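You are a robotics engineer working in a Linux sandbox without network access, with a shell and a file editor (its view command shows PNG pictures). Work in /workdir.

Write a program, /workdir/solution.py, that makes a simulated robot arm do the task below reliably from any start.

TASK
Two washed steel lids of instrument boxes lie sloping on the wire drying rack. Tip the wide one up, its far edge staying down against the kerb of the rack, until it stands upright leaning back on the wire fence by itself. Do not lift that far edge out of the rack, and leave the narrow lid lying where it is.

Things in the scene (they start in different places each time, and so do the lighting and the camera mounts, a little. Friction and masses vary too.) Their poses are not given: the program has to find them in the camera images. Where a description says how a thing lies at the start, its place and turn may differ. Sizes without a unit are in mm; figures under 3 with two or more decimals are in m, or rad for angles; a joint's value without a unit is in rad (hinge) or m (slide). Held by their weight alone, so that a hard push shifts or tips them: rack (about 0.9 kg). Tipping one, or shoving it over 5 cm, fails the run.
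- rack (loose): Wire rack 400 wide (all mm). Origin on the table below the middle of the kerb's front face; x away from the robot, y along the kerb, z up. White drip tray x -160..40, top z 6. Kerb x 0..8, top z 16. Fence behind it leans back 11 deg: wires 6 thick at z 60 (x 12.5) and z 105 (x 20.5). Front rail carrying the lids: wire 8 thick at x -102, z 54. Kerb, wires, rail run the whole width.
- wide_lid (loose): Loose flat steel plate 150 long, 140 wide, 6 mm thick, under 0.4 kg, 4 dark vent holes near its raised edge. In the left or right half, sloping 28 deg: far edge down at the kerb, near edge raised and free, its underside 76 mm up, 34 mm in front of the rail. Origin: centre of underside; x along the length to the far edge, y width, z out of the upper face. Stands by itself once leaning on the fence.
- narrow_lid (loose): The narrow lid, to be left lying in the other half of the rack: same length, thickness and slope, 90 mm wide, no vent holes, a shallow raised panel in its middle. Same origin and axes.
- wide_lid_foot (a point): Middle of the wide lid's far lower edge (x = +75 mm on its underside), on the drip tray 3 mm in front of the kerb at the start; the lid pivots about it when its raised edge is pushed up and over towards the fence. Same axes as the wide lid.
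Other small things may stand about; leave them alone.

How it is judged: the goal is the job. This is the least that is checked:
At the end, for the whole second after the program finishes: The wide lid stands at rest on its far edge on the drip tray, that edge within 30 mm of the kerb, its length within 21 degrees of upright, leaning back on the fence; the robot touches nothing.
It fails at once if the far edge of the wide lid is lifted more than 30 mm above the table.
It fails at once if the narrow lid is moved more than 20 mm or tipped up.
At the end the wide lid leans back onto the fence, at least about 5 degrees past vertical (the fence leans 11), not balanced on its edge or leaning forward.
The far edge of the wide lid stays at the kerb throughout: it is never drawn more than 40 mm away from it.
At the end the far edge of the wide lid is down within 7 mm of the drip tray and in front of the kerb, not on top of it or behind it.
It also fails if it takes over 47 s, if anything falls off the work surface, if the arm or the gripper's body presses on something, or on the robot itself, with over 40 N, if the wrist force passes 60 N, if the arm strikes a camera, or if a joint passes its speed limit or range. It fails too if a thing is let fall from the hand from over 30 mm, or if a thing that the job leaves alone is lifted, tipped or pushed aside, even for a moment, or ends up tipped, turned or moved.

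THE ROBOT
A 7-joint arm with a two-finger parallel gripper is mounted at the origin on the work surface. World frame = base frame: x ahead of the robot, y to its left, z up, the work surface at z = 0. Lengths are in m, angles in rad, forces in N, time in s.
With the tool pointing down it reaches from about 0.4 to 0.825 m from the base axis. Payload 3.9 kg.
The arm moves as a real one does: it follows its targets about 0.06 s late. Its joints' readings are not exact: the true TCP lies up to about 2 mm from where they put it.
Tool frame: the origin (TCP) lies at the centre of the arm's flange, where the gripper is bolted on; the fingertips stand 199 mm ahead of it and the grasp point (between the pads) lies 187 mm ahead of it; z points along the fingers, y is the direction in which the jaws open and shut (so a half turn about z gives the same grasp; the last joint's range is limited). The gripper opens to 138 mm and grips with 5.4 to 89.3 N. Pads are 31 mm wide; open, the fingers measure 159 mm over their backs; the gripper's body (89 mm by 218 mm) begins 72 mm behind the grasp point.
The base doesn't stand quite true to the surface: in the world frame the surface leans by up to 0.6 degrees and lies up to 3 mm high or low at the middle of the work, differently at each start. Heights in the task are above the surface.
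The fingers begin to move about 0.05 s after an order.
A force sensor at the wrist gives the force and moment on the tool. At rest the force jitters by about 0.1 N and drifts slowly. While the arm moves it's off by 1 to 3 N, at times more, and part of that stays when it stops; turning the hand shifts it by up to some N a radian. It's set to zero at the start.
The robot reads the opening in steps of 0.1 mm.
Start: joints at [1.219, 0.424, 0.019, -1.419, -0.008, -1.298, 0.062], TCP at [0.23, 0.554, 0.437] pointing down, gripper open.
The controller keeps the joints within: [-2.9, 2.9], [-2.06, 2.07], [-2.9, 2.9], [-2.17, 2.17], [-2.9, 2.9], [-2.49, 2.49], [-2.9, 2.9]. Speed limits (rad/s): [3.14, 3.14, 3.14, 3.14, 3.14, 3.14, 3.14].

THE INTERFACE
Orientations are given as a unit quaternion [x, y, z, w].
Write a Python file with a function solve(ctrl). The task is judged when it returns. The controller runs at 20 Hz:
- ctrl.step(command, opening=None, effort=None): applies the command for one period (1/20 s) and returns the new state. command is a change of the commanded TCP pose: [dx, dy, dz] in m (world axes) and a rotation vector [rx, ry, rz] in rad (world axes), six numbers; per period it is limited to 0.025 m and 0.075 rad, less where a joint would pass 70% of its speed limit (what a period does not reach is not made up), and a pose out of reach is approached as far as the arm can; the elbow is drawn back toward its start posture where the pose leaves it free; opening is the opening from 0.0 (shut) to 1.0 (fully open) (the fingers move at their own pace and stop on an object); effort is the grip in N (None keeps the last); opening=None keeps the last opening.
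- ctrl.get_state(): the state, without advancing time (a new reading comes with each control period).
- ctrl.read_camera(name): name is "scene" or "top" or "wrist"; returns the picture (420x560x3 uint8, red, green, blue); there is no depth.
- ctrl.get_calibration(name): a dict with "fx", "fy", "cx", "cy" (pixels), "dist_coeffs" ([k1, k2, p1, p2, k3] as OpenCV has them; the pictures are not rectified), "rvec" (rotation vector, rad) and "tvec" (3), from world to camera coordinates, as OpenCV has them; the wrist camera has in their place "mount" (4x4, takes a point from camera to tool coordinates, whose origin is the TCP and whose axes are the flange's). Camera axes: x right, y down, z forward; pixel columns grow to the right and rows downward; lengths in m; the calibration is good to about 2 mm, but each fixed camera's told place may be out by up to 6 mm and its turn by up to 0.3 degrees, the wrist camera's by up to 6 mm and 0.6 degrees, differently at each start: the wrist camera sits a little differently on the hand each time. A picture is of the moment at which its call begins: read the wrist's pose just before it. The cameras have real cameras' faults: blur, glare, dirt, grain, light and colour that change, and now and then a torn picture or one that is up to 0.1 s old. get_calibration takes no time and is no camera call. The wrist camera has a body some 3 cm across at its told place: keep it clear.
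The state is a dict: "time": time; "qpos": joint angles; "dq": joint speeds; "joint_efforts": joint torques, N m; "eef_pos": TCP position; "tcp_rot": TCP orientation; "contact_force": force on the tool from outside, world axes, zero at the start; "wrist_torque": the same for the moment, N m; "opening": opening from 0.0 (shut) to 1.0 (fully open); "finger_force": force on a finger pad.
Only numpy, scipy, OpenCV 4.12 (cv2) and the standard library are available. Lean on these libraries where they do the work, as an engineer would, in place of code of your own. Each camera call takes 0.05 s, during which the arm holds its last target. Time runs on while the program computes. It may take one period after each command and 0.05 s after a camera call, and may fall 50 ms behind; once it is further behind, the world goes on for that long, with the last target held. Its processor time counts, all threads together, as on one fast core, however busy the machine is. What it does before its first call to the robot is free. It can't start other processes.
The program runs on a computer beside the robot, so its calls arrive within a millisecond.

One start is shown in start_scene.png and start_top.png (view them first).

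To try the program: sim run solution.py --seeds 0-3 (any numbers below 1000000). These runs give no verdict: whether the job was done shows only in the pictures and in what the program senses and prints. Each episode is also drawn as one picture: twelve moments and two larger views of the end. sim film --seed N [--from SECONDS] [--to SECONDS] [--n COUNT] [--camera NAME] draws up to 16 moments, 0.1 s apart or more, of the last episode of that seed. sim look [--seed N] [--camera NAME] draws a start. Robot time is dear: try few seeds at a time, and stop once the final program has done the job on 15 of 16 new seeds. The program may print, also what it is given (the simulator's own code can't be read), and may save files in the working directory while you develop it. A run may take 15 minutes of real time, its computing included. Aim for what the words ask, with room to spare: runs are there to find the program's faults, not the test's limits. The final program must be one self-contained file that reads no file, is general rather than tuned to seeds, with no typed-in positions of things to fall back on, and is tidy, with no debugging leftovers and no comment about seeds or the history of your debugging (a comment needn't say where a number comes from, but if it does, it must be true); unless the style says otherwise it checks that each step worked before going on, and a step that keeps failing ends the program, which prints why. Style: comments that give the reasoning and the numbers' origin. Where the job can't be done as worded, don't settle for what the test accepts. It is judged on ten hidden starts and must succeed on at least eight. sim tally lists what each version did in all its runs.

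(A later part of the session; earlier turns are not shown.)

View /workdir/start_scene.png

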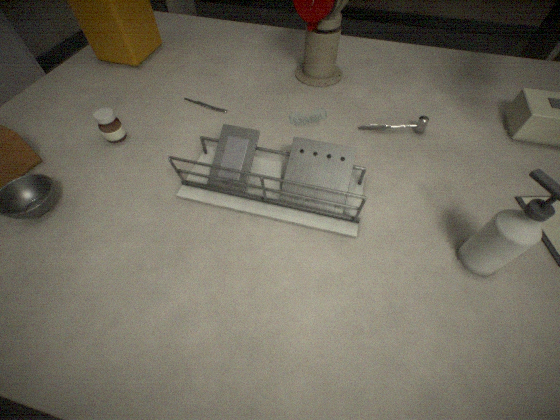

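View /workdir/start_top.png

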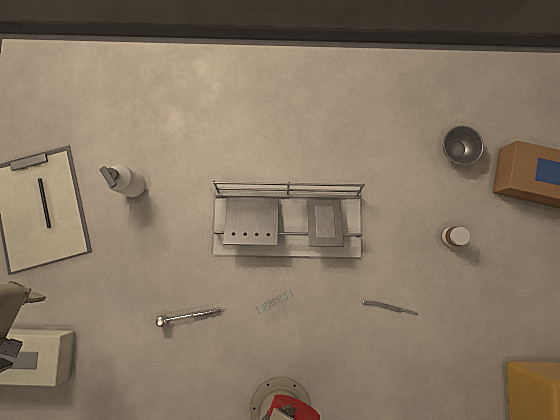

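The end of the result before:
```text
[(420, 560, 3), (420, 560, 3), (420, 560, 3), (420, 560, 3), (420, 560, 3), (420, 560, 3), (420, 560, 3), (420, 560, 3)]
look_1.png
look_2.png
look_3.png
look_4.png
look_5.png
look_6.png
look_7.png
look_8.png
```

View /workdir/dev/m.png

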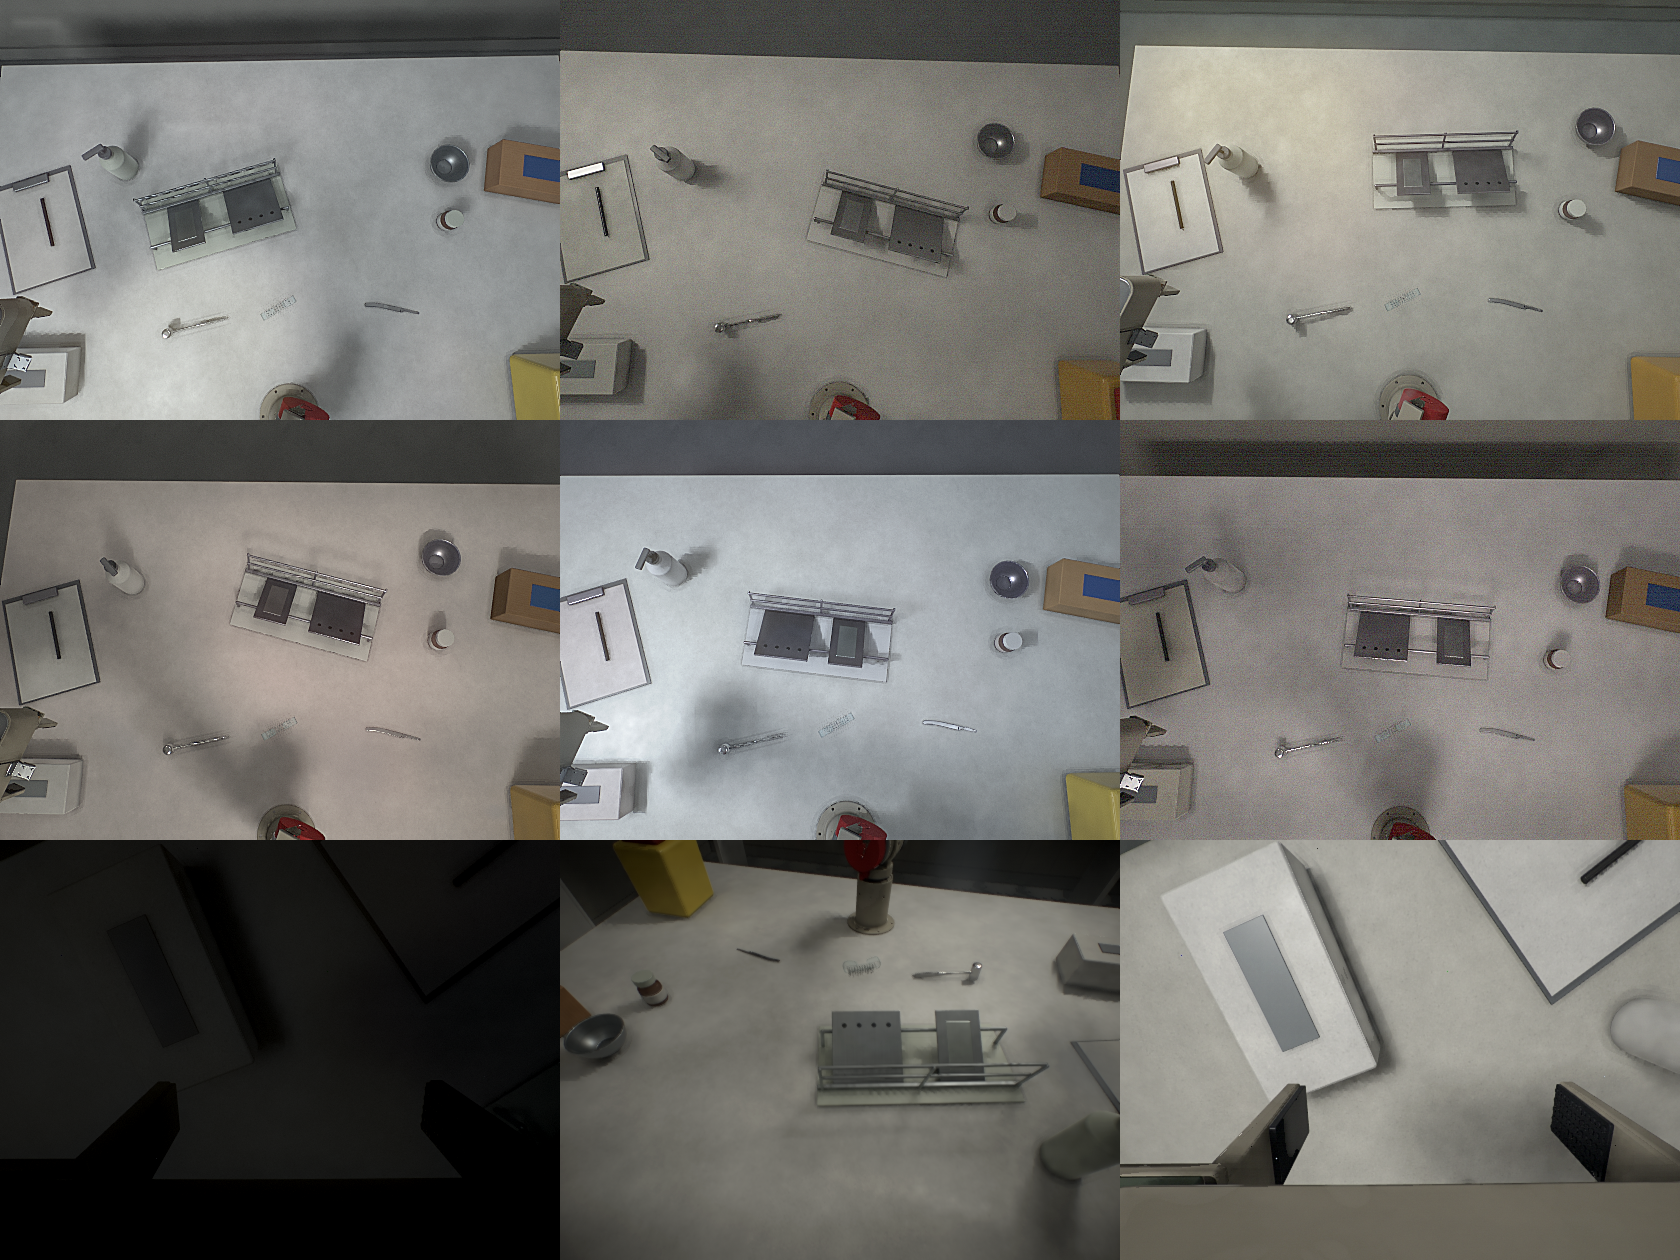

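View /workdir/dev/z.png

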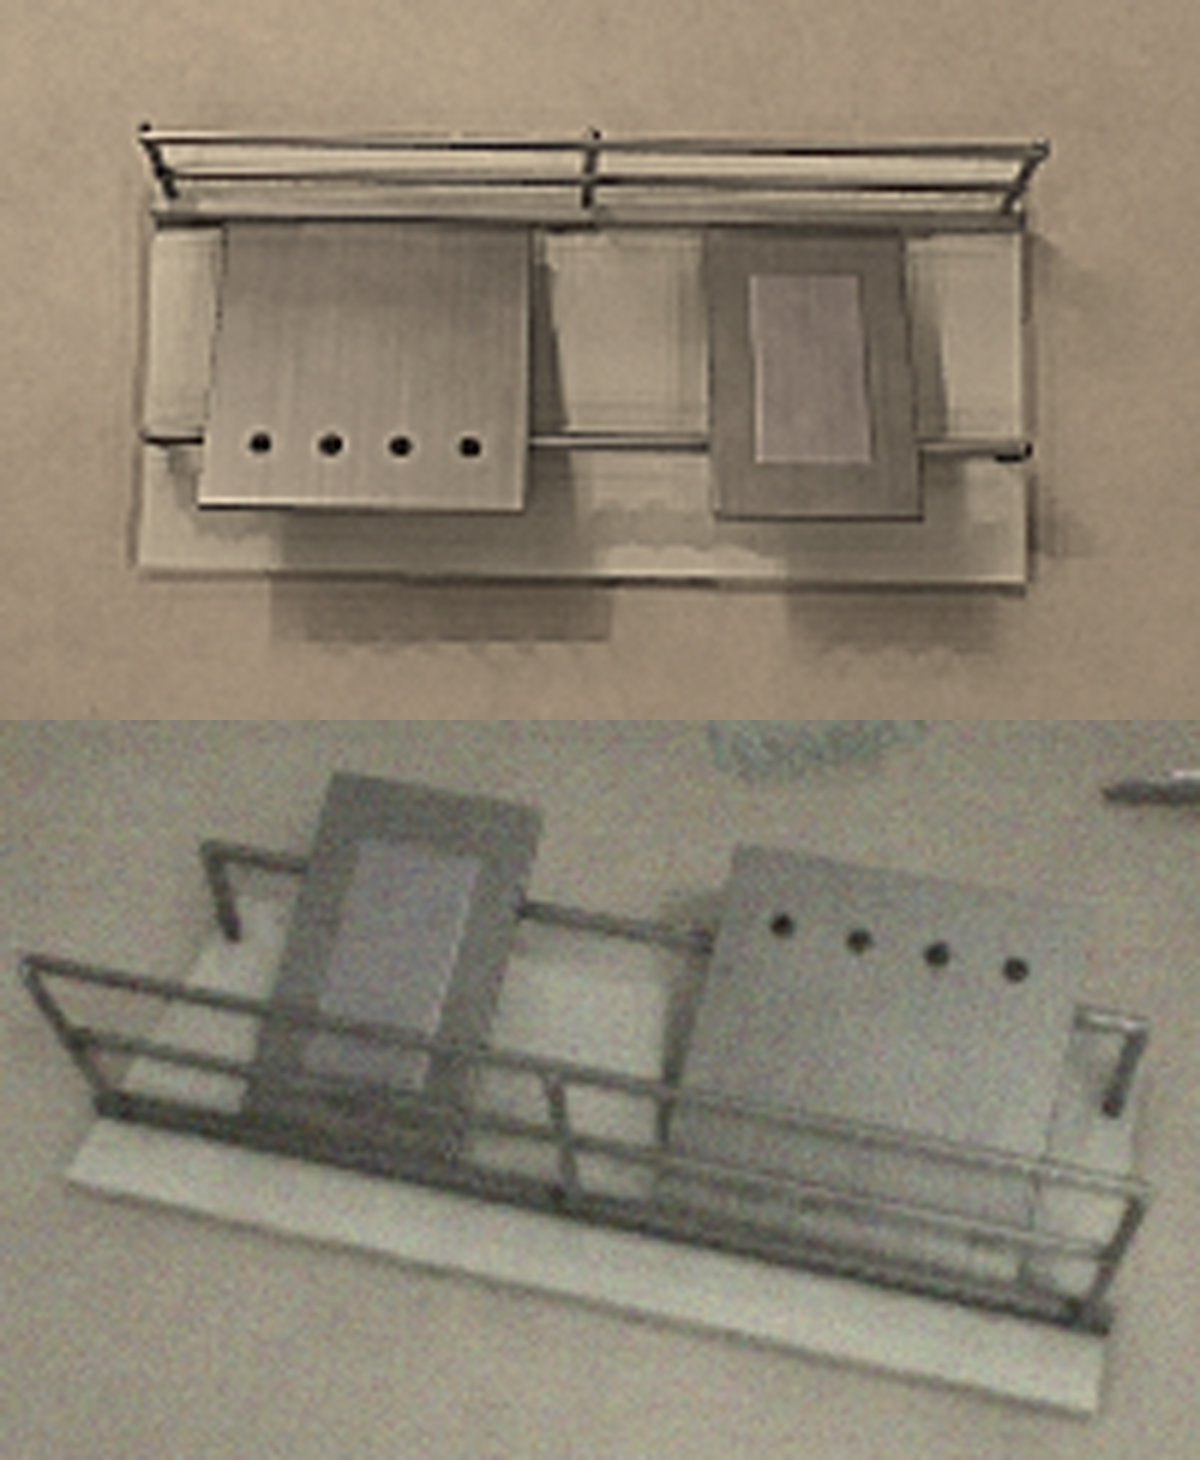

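```bash
cd /workdir; cat > dev/p1.py <<'E'
import numpy as np, cv2, pickle
from scipy.spatial.transform import Rotation as Rot
def solve(ctrl):
    log=[];pics=[]
    s=ctrl.get_state(); P=[s['eef_pos'].copy(),Rot.from_quat(s['tcp_rot'])]
    def go(p,R,T,op=None):
        n=int(T*20); p0,R0=P; rv=(R*R0.inv()).as_rotvec(); d=np.array(p)-p0; u0=0
        for i in range(1,n+1):
            u=(1-np.cos(np.pi*i/n))/2
            log.append(ctrl.step(np.r_[d,rv]*(u-u0),opening=op)); u0=u
        for i in range(6): log.append(ctrl.step(np.zeros(6)))
        P[:]=[np.array(p),R]
        s=log[-1]; print(np.round(s['eef_pos']-p,4),np.round(s['qpos'],2),np.round(s['contact_force'],2))
        pics.append((s,{n:ctrl.read_camera(n) for n in ('wrist','scene','top')}))
    def ori(yaw,tilt,roll=0): return Rot.from_euler('z',yaw)*Rot.from_euler('x',roll)*Rot.from_euler('y',-tilt)*Rot.from_euler('x',np.pi)
    pics.append((s,{n:ctrl.read_camera(n) for n in ('wrist','scene','top')}))
    go([.5,.1,.43],ori(0,0),3)
    go([.48,.1,.36],ori(0,0),1,0)
    go([.6,.1,.42],ori(0,.7),2)
    go([.65,.0,.42],ori(1.0,.7),2)
    go([.65,.0,.42],ori(0,0,.7),2,1)
    go([.35,.0,.40],ori(0,.5),3,0)
    pickle.dump((log,pics,{n:ctrl.get_calibration(n) for n in ('wrist','scene','top')}),open('dev/p1.pkl','wb'))
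E
sim run dev/p1.py --seeds 0
python3 -c "
import pickle,cv2,numpy as np
log,pics,cal=pickle.load(open('dev/p1.pkl','rb'))
cv2.imwrite('dev/m.png',np.vstack([np.hstack([p[n] for n in p]) for s,p in pics[1:5]])[:,:,::-1])
"
```

View /workdir/dev/m.png

```text
seed 0: ran (17.37 s, 0.22 s of it while the program computed)
  peaks (forces smoothed over 0.04 s; joint_speed as a share of its limit): {'wrist_N': 3.47, 'joint_speed': 0.71}
  printed:
    [ 0.0048 -0.0023  0.0051] [ 0.47  0.31 -0.28 -1.61  0.08 -1.22  0.18] [ 0.83 -0.52 -0.13]
    [ 0.0037 -0.004   0.0058] [ 0.42  0.32 -0.2  -1.78  0.06 -1.04  0.2 ] [ 0.97 -0.52 -0.3 ]
    [ 0.0033 -0.0039  0.0064] [ 0.45  0.36 -0.27 -1.7  -0.17 -0.42  0.37] [ 0.85 -0.37  0.47]
    [0.0035 0.0019 0.0069] [-0.39  0.43  0.45 -1.48  0.51 -0.93 -1.26] [0.52 0.33 0.03]
    [ 0.004  -0.0048  0.0066] [-0.27  0.54  0.26 -1.28  0.57 -1.39 -0.15] [ 1.05 -0.21 -0.15]
    [ 0.0037 -0.0033  0.0069] [ 1.17 -0.11 -0.9  -2.17 -0.38 -0.58  0.53] [0.13 1.4  0.66]
seed 0 drawn, picture: /workdir/pics/film_2_0.png
1 run
```

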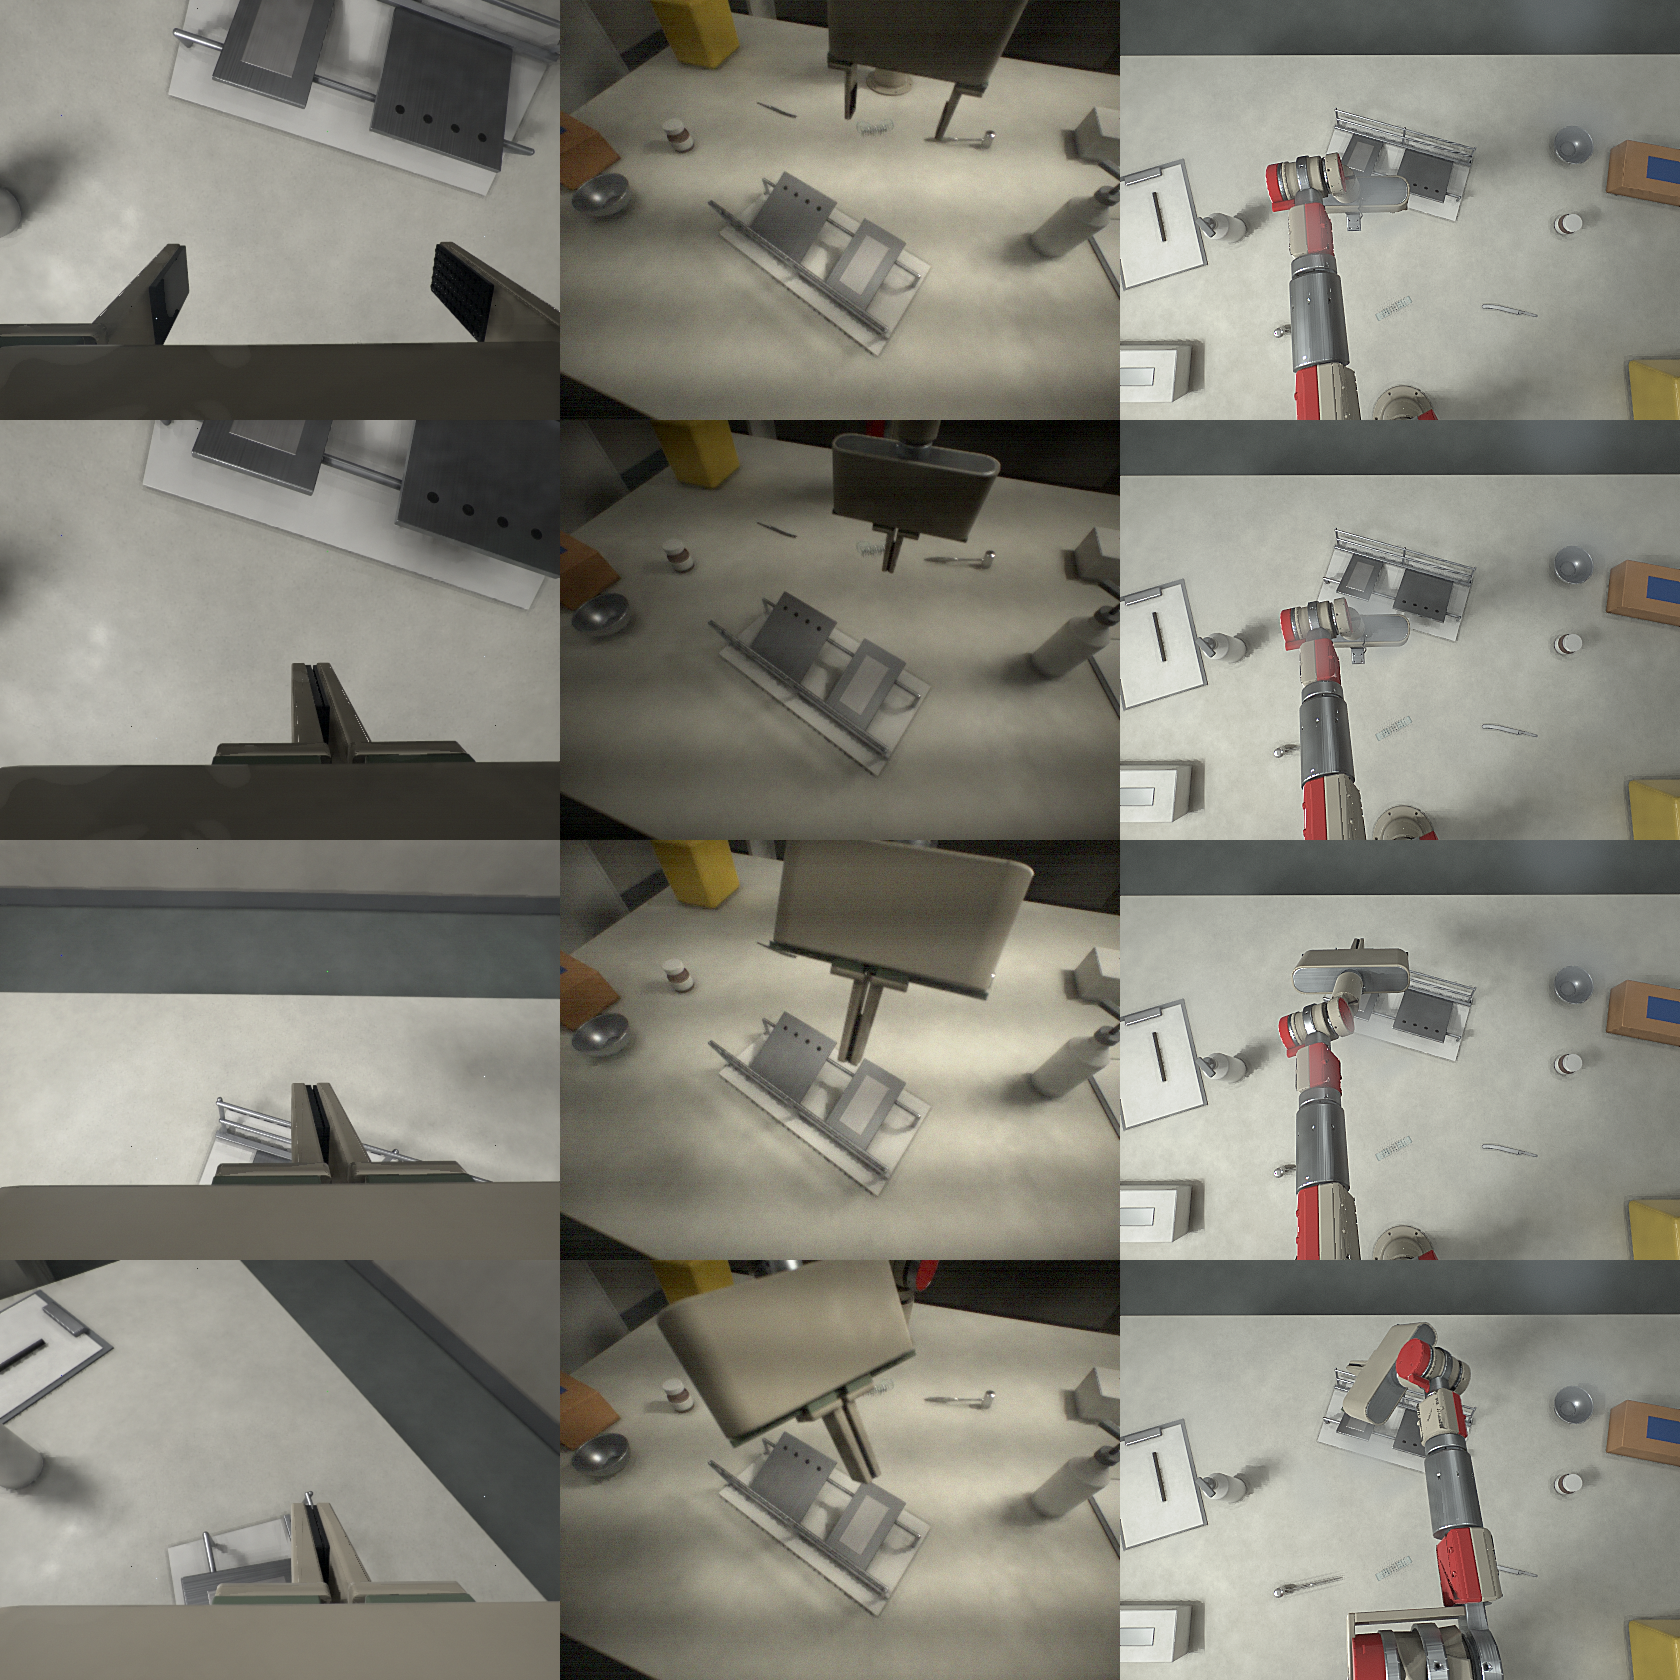

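```bash
cd /workdir; cat > dev/kin.py <<'E'
import pickle,numpy as np,itertools
from scipy.spatial.transform import Rotation as Rot
np.set_printoptions(precision=4,suppress=True,linewidth=150)
log,pics,cal=pickle.load(open('dev/p1.pkl','rb'))
Q=np.array([s['qpos'] for s in log]);P=np.array([s['eef_pos'] for s in log]);R=Rot.from_quat([s['tcp_rot'] for s in log])
best=[]
for sg in itertools.product([1,-1],repeat=7):
    r=Rot.identity(len(Q));Rs=[r]
    for i in range(7):
        r=r*Rot.from_euler('zy'[i%2],sg[i]*Q[:,i]);Rs.append(r)
    d=r.inv()*R; m=d.mean(); best.append(((d*m.inv()).magnitude().max(),sg,m.as_rotvec(),Rs))
best.sort(key=lambda b:b[0]); print([b[:3] for b in best[:3]])
Rs=best[0][3]
cols=[(0,2),(2,2),(2,0),(3,0),(3,1),(4,2),(4,0),(5,0),(5,1),(6,2),(6,0),(1,0),(1,1)]
A=np.stack([Rs[i].as_matrix()[:,:,k].ravel() for i,k in cols],1)
x=np.linalg.lstsq(A,P.ravel(),rcond=None)[0];print(dict(zip(cols,x.round(4))),np.abs(A@x-P.ravel()).max())
for s in log[:12]: print(s['eef_pos'],s['contact_force'])
for s in log[56:70]: print(s['eef_pos'],s['contact_force'])
for n in('top','scene'):
    c=cal[n];Rm=Rot.from_rotvec(c['rvec']).as_matrix();print(n,-Rm.T@c['tvec'])
c=cal['top'];Rm=Rot.from_rotvec(c['rvec']).as_matrix();o=-Rm.T@c['tvec']
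for uv in[(250,245),(260,222),(355,257),(363,192),(335,220),(222,238),(260,239),(190,315),(280,300),(390,305)]:
    d=Rm.T@[(uv[0]-c['cx'])/c['fx'],(uv[1]-c['cy'])/c['fy'],1];print(uv,o+d*(.08-o[2])/d[2])
E
python3 dev/kin.py
python3 -c "
import pickle,cv2,numpy as np
log,pics,cal=pickle.load(open('dev/p1.pkl','rb'))
cv2.imwrite('dev/m.png',np.vstack([np.hstack([p[n] for n in p]) for s,p in pics[5:]])[:,:,::-1])
"
```

View /workdir/pics/film_2_0.png

```text
[(np.float64(5.900610229062158e-16), (1, 1, 1, -1, 1, -1, 1), array([0.    , 0.    , 3.1416])), (np.float64(0.7970398772944892), (1, -1, 1, -1, 1, -1, 1), array([-0.738 , -0.0554, -2.887 ])), (np.float64(0.8889624956318455), (1, -1, 1, 1, -1, -1, -1), array([ 2.9576, -0.1677, -1.0114]))]
{(0, 2): np.float64(0.2339), (2, 2): np.float64(0.5019), (2, 0): np.float64(-0.0), (3, 0): np.float64(0.0), (3, 1): np.float64(-0.057), (4, 2): np.float64(0.4061), (4, 0): np.float64(0.0), (5, 0): np.float64(-0.0), (5, 1): np.float64(-0.0414), (6, 2): np.float64(0.1441), (6, 0): np.float64(-0.0), (1, 0): np.float64(-0.0), (1, 1): np.float64(0.0656)} 1.790234627208065e-15
[0.2268 0.5584 0.4309] [-0.0725  0.4181 -0.4295]
[0.2268 0.5584 0.4308] [ 0.0576  0.2146 -0.5742]
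[0.2269 0.5584 0.431 ] [-0.1607  0.649  -0.198 ]
[0.2271 0.5577 0.4316] [-0.3906  0.7611 -1.4012]
[0.2282 0.5563 0.4337] [-1.4397  2.5238  0.4303]
[0.2311 0.5523 0.4353] [0.0493 0.9937 0.7452]
[0.2346 0.5474 0.4359] [ 0.2484  0.5866 -0.0192]
[0.238  0.5422 0.4363] [ 0.3123  0.7303 -1.1292]
[0.2412 0.5368 0.4368] [-0.4146  0.5138 -0.3524]
[0.2446 0.5309 0.437 ] [-0.2654  1.4176 -0.1861]
[0.2482 0.5246 0.4372] [-0.7054  0.6058 -0.2939]
[0.2521 0.5179 0.4374] [-1.1351 -0.0031  0.163 ]
[0.5    0.0968 0.4369] [ 0.9639 -1.2186 -0.184 ]
[0.5015 0.0959 0.4367] [ 1.457  -0.6794 -0.1871]
[0.5025 0.0953 0.4365] [ 1.4754 -0.5225 -0.3734]
[0.503  0.0951 0.4364] [ 1.2951 -0.6941 -0.6958]
[0.5033 0.0954 0.4363] [ 0.9533 -0.7594 -0.2764]
[0.5036 0.0958 0.4359] [ 1.0762 -0.6929 -0.4099]
[0.5039 0.0963 0.4357] [ 1.016  -0.5441 -0.4321]
[0.5042 0.0968 0.4355] [ 0.9235 -0.7427 -0.181 ]
[0.5045 0.0973 0.4353] [ 0.7616 -0.6157 -0.3576]
[0.5048 0.0977 0.4351] [ 0.8319 -0.5154 -0.1258]
[0.5047 0.0982 0.4359] [ 0.6035 -0.6917 -0.6911]
[0.5046 0.0984 0.4364] [ 0.9076 -0.5131 -0.066 ]
[0.5043 0.0985 0.4361] [ 1.624  -0.3681  0.469 ]
[0.5034 0.0984 0.4341] [ 1.2483 -0.7186  0.5249]
top [0.3718 0.0109 1.1814]
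scene [0.8981 0.1373 0.5426]
(250, 245) [0.436  0.0831 0.08  ]
(260, 222) [0.4948 0.0576 0.08  ]
(355, 257) [ 0.4037 -0.1837  0.08  ]
(363, 192) [ 0.5713 -0.2114  0.08  ]
(335, 220) [ 0.4985 -0.136   0.08  ]
(222, 238) [0.4544 0.155  0.08  ]
(260, 239) [0.4511 0.0576 0.08  ]
(190, 315) [0.2645 0.2314 0.08  ]
(280, 300) [0.2991 0.0077 0.08  ]
(390, 305) [ 0.2851 -0.2659  0.08  ]
```

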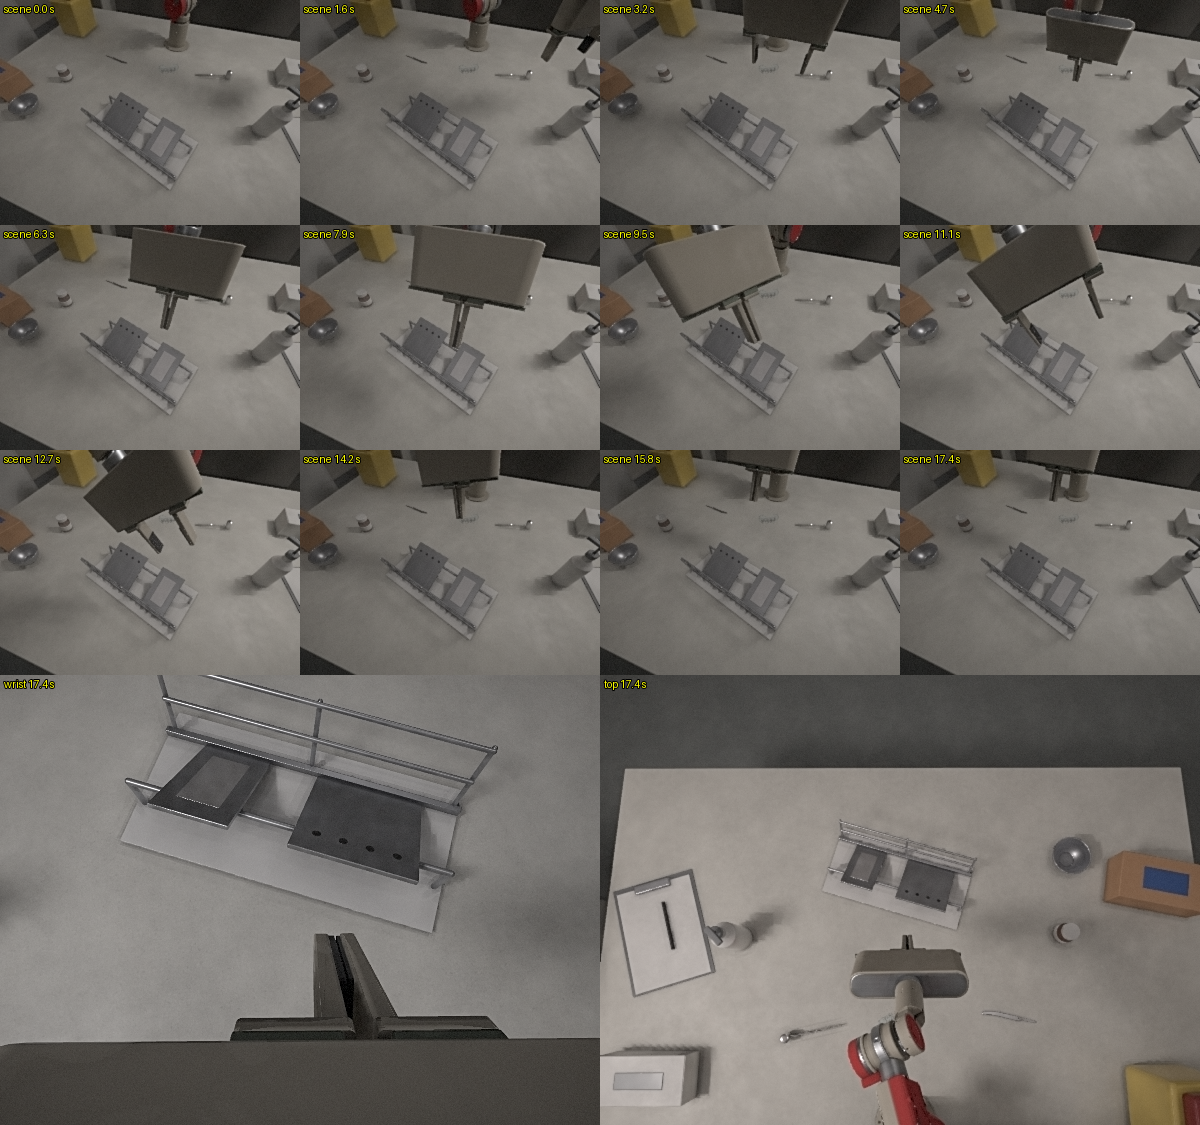

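```bash
cd /workdir; mkdir -p dev/tops; for s in $(seq 1 40); do f=$(sim look --seed $s --camera top | sed 's/picture: //'); cp $f dev/tops/$s.png; done
python3 -c "
import cv2,numpy as np,pickle
ims=[cv2.imread(f'dev/tops/{i}.png')[90:420,100:460] for i in range(7,37)]
cv2.imwrite('dev/m.png',np.vstack([np.hstack(ims[i:i+6]) for i in range(0,30,6)]))
log,pics,cal=pickle.load(open('dev/p1.pkl','rb'))
g=lambda a:(255*(a/255.)**.6).astype('uint8')
z=lambda a:cv2.resize(g(a),(750,600),interpolation=cv2.INTER_CUBIC)
cv2.imwrite('dev/z.png',np.vstack([np.hstack([z(pics[1][1]['wrist'][230:350,70:220]),z(pics[1][1]['wrist'][230:350,410:560])]),np.hstack([z(pics[4][1]['scene'][110:230,220:370]),z(pics[5][1]['scene'][40:240,170:420])])])[:,:,::-1])
"
```

View /workdir/dev/m.png

View /workdir/dev/z.png

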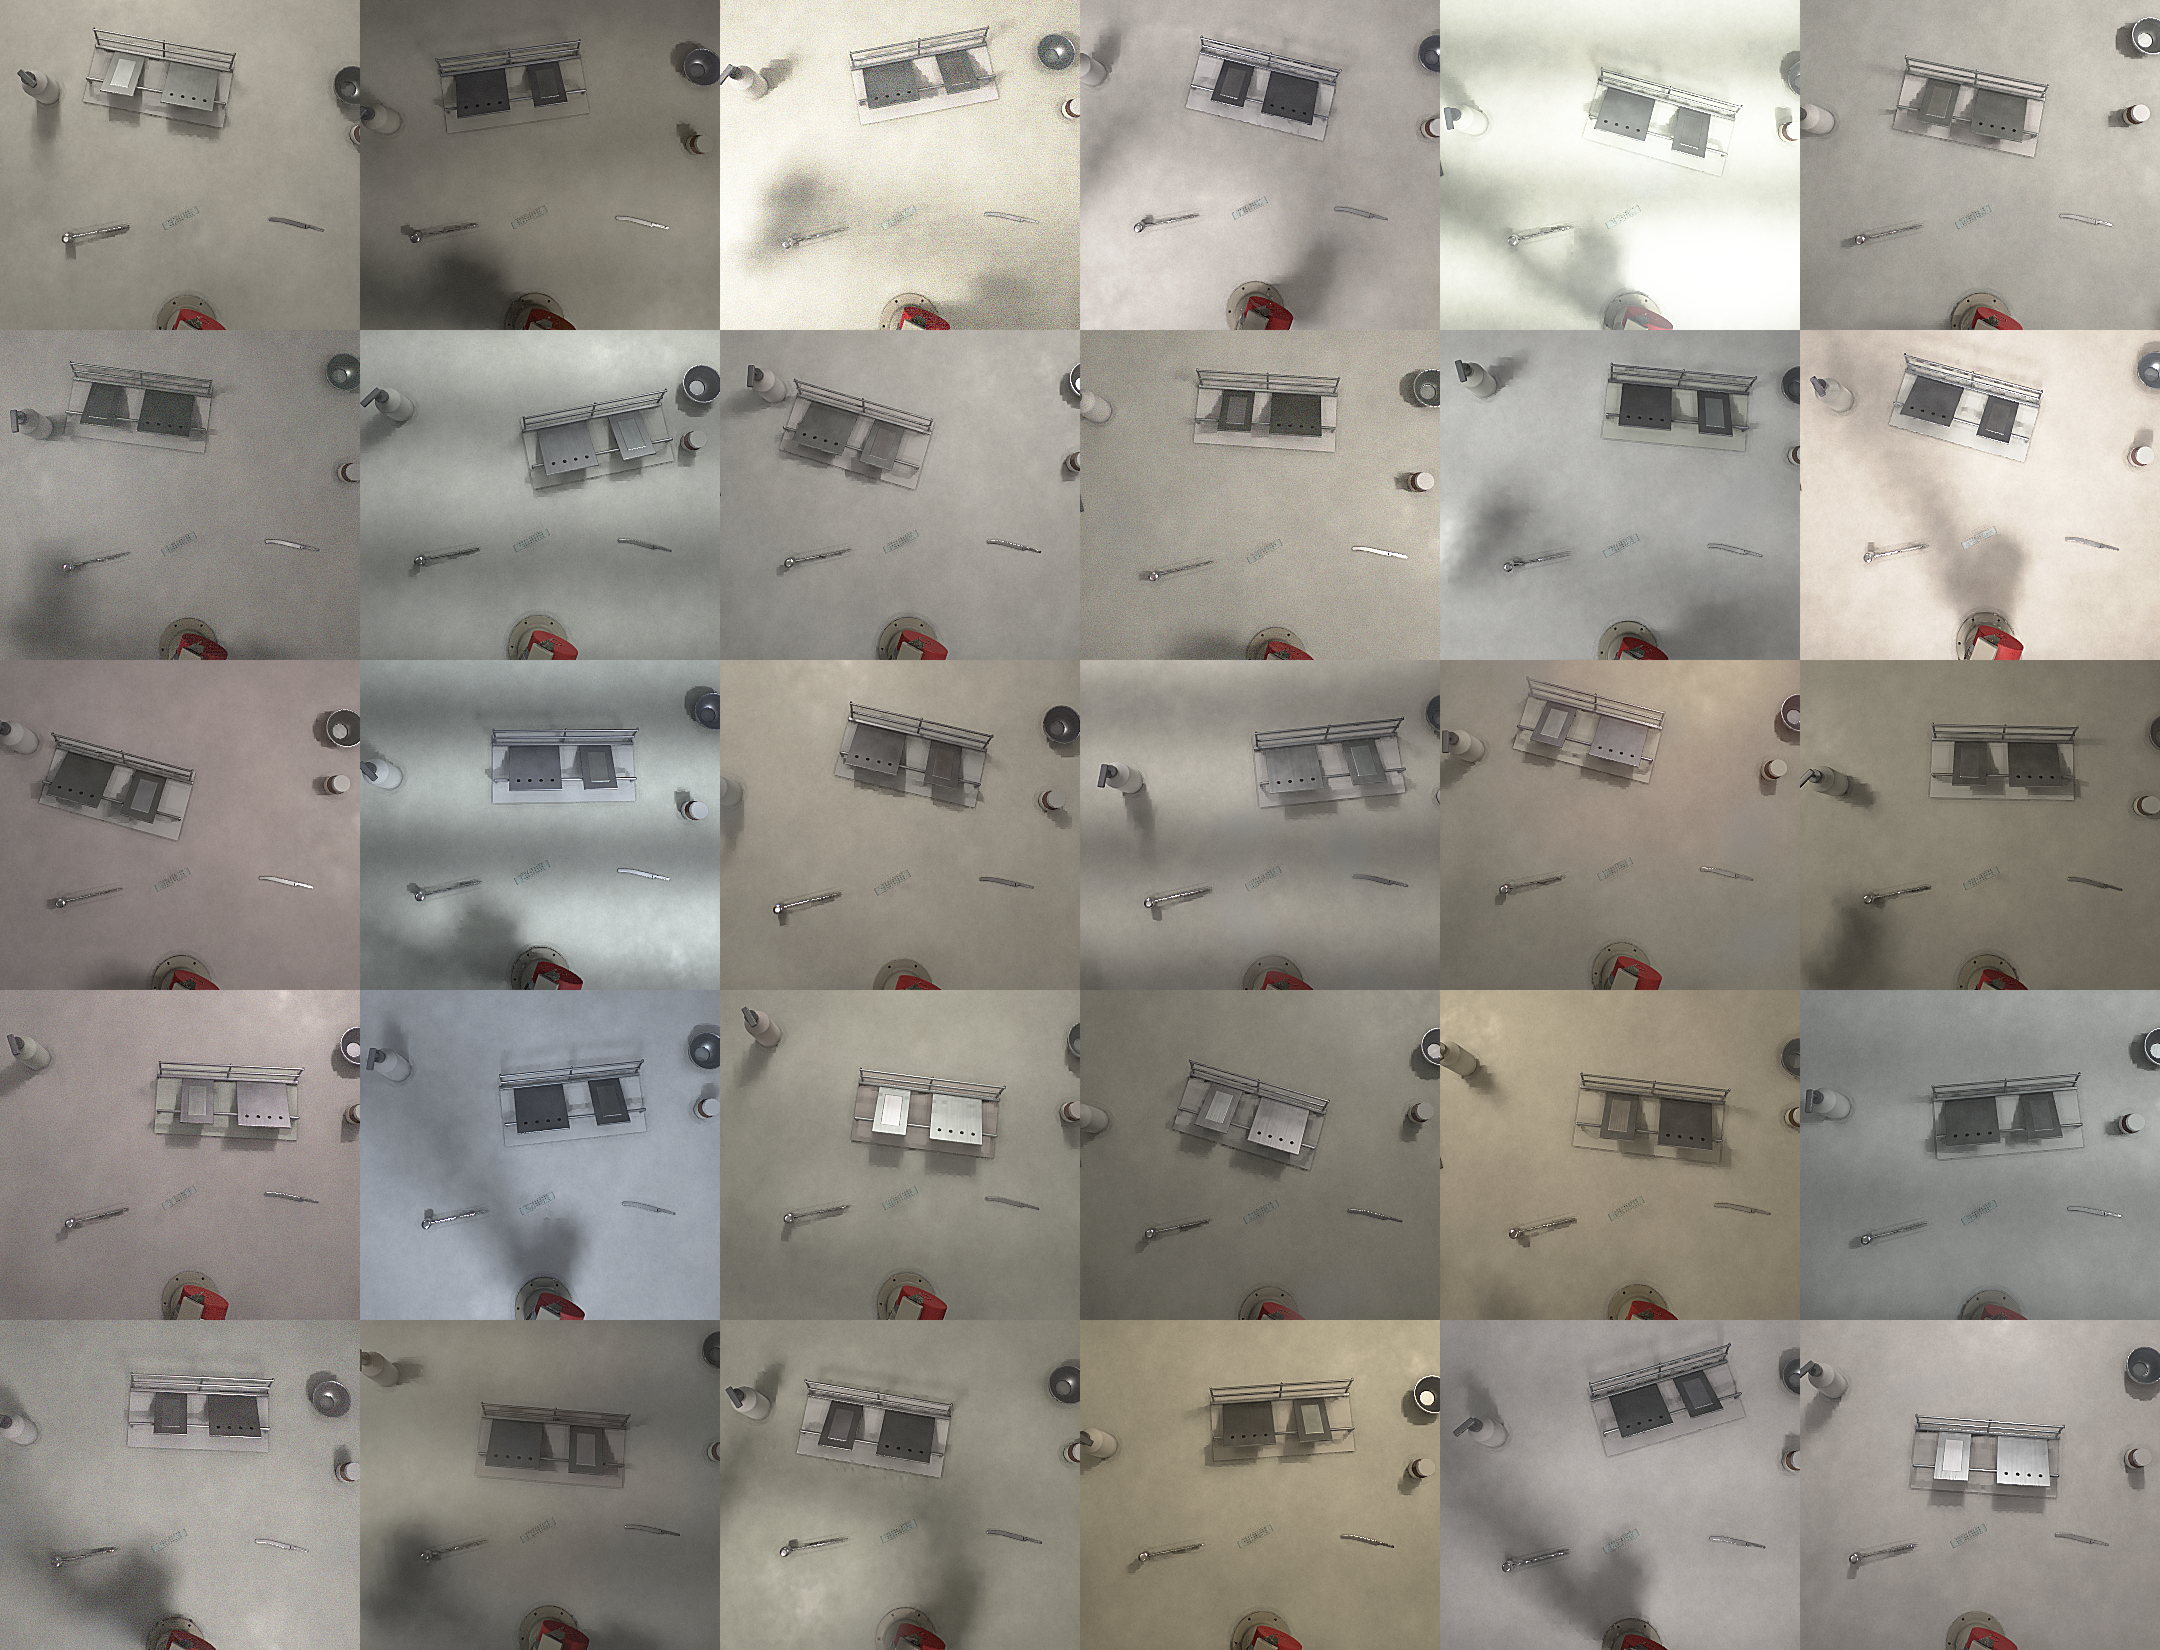

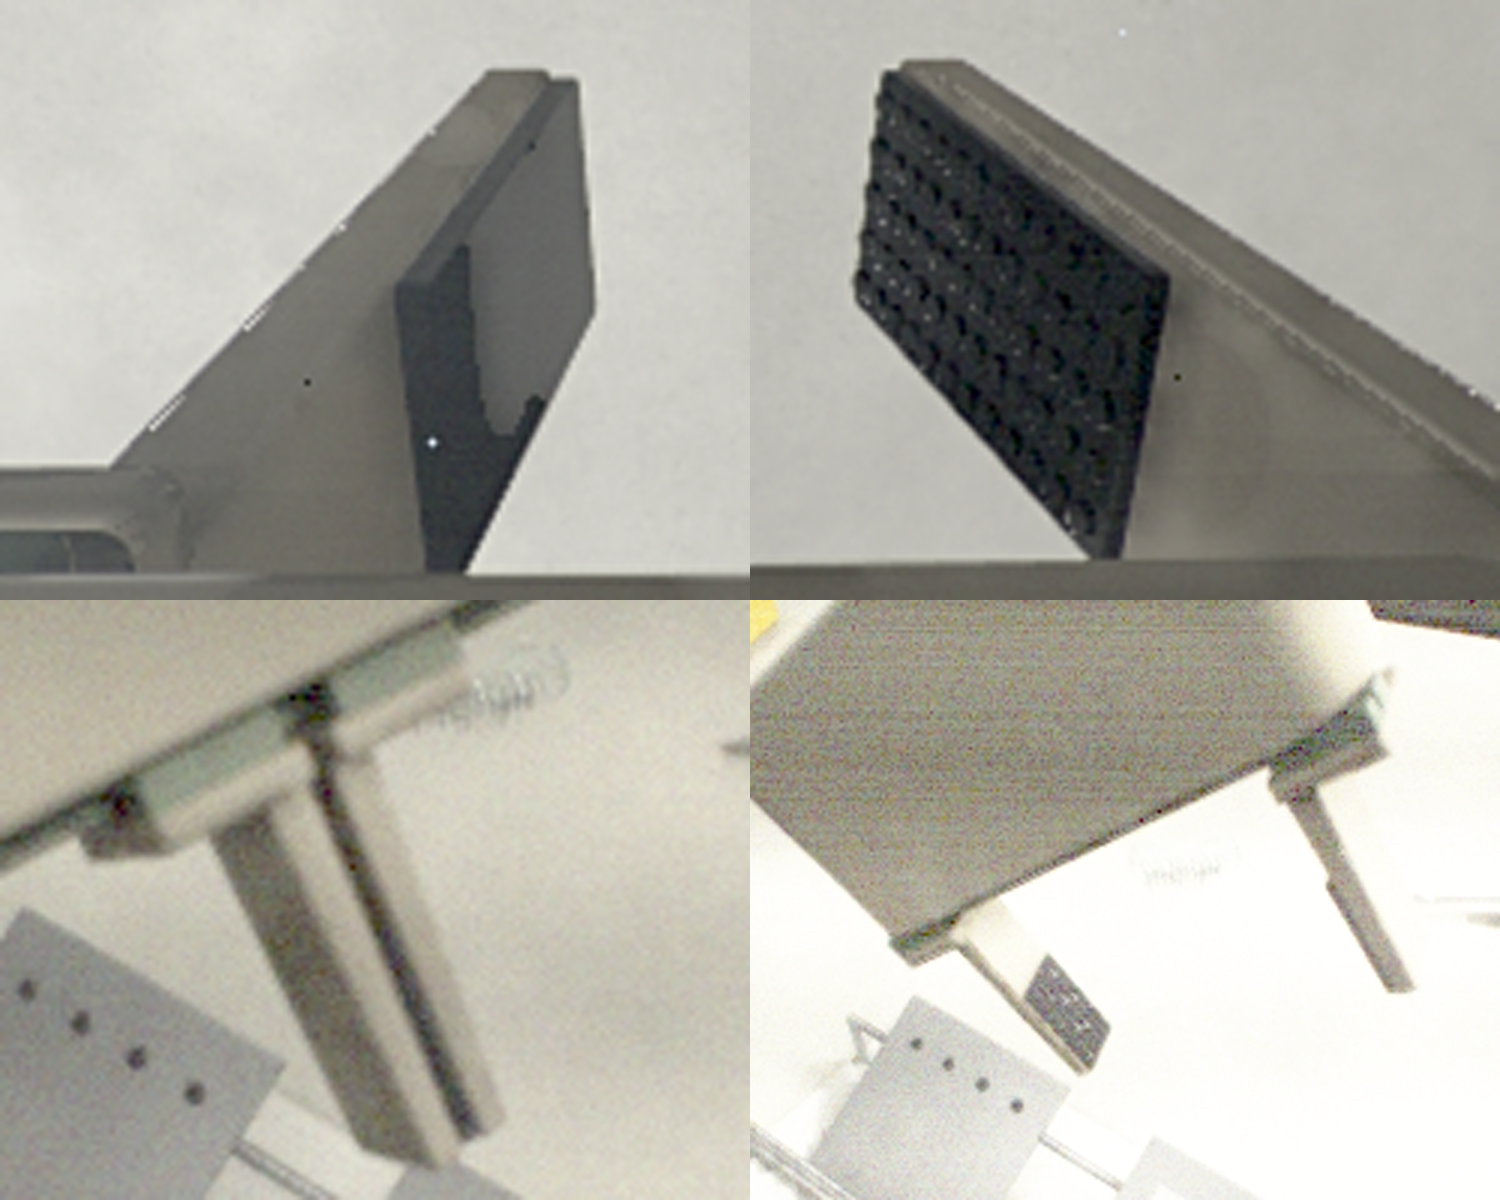

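```bash
cd /workdir; cat > dev/trk.py <<'E'
import pickle,numpy as np
np.set_printoptions(precision=1,suppress=True,linewidth=150)
log,pics,cal=pickle.load(open('dev/p1.pkl','rb'))
p0=pics[0][0]['eef_pos'];off=np.array([.23,.554,.437])-p0;C=[]
for p,T in(([.5,.1,.43],3),([.48,.1,.36],1),([.6,.1,.42],2),([.65,0,.42],2),([.65,0,.42],2),([.35,0,.4],3)):
    n=T*20;p=np.array(p)
    for i in range(1,n+1):C.append(p0+(p-p0)*(1-np.cos(np.pi*i/n))/2+off)
    C+=[p+off]*6;p0=p
for i in range(2,len(log),4): print(i,round(log[i]['time'],2),1e3*(log[i]['eef_pos']-(.8*C[i-1]+.2*C[i-2])),log[i]['contact_force'])
E
python3 dev/trk.py
cat > dev/det.py <<'E'
import numpy as np,cv2,pickle,time
from scipy.spatial.transform import Rotation as Rot
log,pics,cal=pickle.load(open('dev/p1.pkl','rb'))
c=cal['wrist'];K=np.array([[c['fx'],0,c['cx']],[0,c['fy'],c['cy']],[0,0,1]])
out=[]
for k in (1,6):
    s,p=pics[k];T=np.eye(4);T[:3,:3]=Rot.from_quat(s['tcp_rot']).as_matrix();T[:3,3]=s['eef_pos'];W=np.linalg.inv(T@c['mount'])
    out.append((p['wrist'],W))
    cv2.imwrite(f'dev/w{k}.png',cv2.resize(p['wrist'][:,:,::-1],None,fx=3,fy=3,interpolation=cv2.INTER_CUBIC)[:700,700:])
cv2.imwrite('dev/z.png',np.vstack([cv2.imread('dev/w1.png'),cv2.imread('dev/w6.png')]))
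E
python3 dev/det.py
```

View /workdir/dev/z.png

```text
2 0.3 [-3.7  5.4 -6. ] [-0.2  0.6 -0.2]
6 0.5 [-1.6  4.  -1.1] [ 0.2  0.6 -0. ]
10 0.7 [0.6 0.2 0.3] [-0.7  0.6 -0.3]
14 0.9 [ 1.4 -1.5  0.7] [-0.4  0.1 -0.6]
18 1.1 [ 1.6 -2.2  0.7] [ 0.2  0.5 -0.6]
22 1.3 [ 1.8 -2.6  0.6] [-0.8  0.2 -0.6]
26 1.5 [ 1.8 -2.7  0.5] [ 0.8  1.1 -0.4]
30 1.7 [ 1.8 -2.9  0.6] [ 0.6  0.2 -0.4]
34 1.9 [ 1.7 -2.9  0.7] [ 1.2 -0.3 -0.3]
38 2.1 [ 0.2 -4.   1.7] [ 0.7 -0.2  0.1]
42 2.3 [-3.  -5.8  0.2] [0.7 0.3 0.3]
46 2.5 [-3.1 -6.1  0.3] [ 0.7 -0.6 -0.7]
50 2.7 [-2.7 -8.6  0.3] [ 0.8 -0.1 -1.1]
54 2.9 [-0.7 -6.5  0.9] [ 1.6 -1.4  0. ]
58 3.1 [ 0.1 -2.1  0.2] [ 1.5 -0.5 -0.4]
62 3.3 [ 0.7  0.5 -0.6] [ 1.  -0.5 -0.4]
66 3.65 [ 1.4  2.4 -0.4] [ 0.6 -0.7 -0.7]
70 3.85 [0.8 2.6 0.8] [ 1.4 -0.6  0.2]
74 4.05 [-0.2  1.6  0.1] [ 1.2 -0.5 -0.1]
78 4.25 [-0.9 -0.   2.1] [ 1.1 -1.1  0.5]
82 4.45 [-0.7 -0.2  1. ] [ 1.2 -0.2 -1.2]
86 4.65 [-0.1 -0.1  0.5] [ 0.9 -0.4 -0.7]
90 4.85 [ 0.4  0.1 -0.3] [ 1.  -0.6 -0.4]
94 5.2 [ 0.5  0.2 -1.3] [ 0.6 -0.8 -0.6]
98 5.4 [-0.7 -0.2 -2.6] [ 0.3 -0.  -1. ]
102 5.6 [-0.9 -0.5 -2.1] [ 0.8 -0.2  0.3]
106 5.8 [-0.7  0.2 -1.7] [ 1.3 -0.7  0.1]
110 6.0 [-0.9  1.5 -1.2] [1.8 0.5 0.5]
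114 6.2 [-1.7  0.6  1.5] [ 0.5 -0.7  0.8]
118 6.4 [-2.1  0.4  2.1] [ 0.7 -0.4 -0.3]
122 6.6 [-2.3  0.4  1.9] [ 0.6 -0.9  0.2]
126 6.8 [-2.2  0.3  1.7] [ 0.6 -0.7  0.3]
130 7.0 [-0.7 -0.   0.8] [ 1.  -0.4  0.6]
134 7.2 [-0.2  0.2  0.1] [ 0.7 -0.3  0.3]
138 7.55 [0.1 0.3 0.2] [ 0.8 -0.4  0.4]
142 7.75 [ 1.7 -1.  -2.7] [ 0.5 -0.3  0. ]
146 7.95 [ 2.7 -0.9 -3.5] [ 0.4 -0.2  0.5]
150 8.15 [ 2.7 -1.6 -4.4] [-0.4 -0.7  0.2]
154 8.35 [ 2.7 -2.5 -4.8] [ 0.3 -0.8  0.7]
158 8.55 [ 1.4 -4.5  0.1] [1.  0.2 1. ]
162 8.75 [  1.1 -14.4  -0.2] [1.2 0.3 0.7]
166 8.95 [  0.9 -15.8  -0.7] [-0.5 -0.3  0.1]
170 9.15 [  0.7 -15.6  -1.1] [0.7 0.1 0.6]
174 9.35 [  0.5 -15.9  -1.4] [ 0.6 -0.8  0.3]
178 9.55 [ 0.3 -6.9 -0.3] [ 0.4 -0.1  0.1]
182 9.75 [0.3 3.4 0.5] [ 0.2 -0.2  0.4]
186 10.1 [ 0.3 -0.6  0.1] [0.6 0.1 0.5]
190 10.3 [ 0.3 -2.4  0.2] [ 0.4 -0.3  0.7]
194 10.5 [ 0.3 -1.1  0.4] [ 0.6 -0.2  1. ]
198 10.7 [0.4 1.1 0.4] [ 1.3 -0.5  1.2]
202 10.9 [0.4 2.2 0.4] [ 1.4 -0.8  0.1]
206 11.1 [0.5 1.6 0.1] [ 0.8 -1.  -0.2]
210 11.3 [0.5 1.6 0.1] [ 0.4 -0.9  0.4]
214 11.5 [1.8 1.4 0.1] [ 1.6 -0.7 -0.9]
218 11.7 [ 1.6  1.4 -0. ] [ 0.8 -0.9  0.2]
222 11.9 [ 1.1  2.2 -0. ] [ 1.3 -0.3 -0.1]
226 12.1 [ 0.6 -0.6  0. ] [ 1.  -0.7 -0.4]
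230 12.45 [0.8 0.3 0.5] [ 0.8 -0.3  0. ]
234 12.65 [ 2.4 -0.7 -1.6] [ 1.2 -0.4 -0.5]
238 12.85 [ 1.   0.3 -1. ] [ 0.9 -0.3  0.1]
242 13.05 [-0.3  0.2  0.2] [ 1.3 -0.9  0.2]
246 13.25 [-0.7  0.4  0.6] [ 1.2 -0.3 -0.1]
250 13.45 [-1.   0.5  1. ] [1.  0.3 0.9]
254 13.65 [-2.5  1.   1.1] [-0.2 -0.2 -0.7]
258 13.85 [-2.5  1.   1.4] [ 0.5 -0.4  0.4]
262 14.05 [-2.7  1.1  1.6] [ 0.7 -0.   0.1]
266 14.25 [-2.9  1.1  1.7] [ 1.2 -0.7 -0.1]
270 14.45 [-3.   2.   1.6] [ 1.  -0.  -0.4]
274 14.65 [-2.9  2.4  1.6] [ 0.6 -0.9  0.4]
278 14.85 [-2.9  2.   1.5] [ 0.4 -0.4 -0.2]
282 15.05 [-2.9 -0.7  2.1] [ 0.  -1.3  1. ]
286 15.25 [-1.7 -1.2  1.1] [ 0.7 -0.3 -0. ]
290 15.45 [-1.3 -1.4  2.8] [-0.9  3.1  2.6]
294 15.65 [ 0.2 -0.6  0.8] [ 1.8 -1.   0.1]
```

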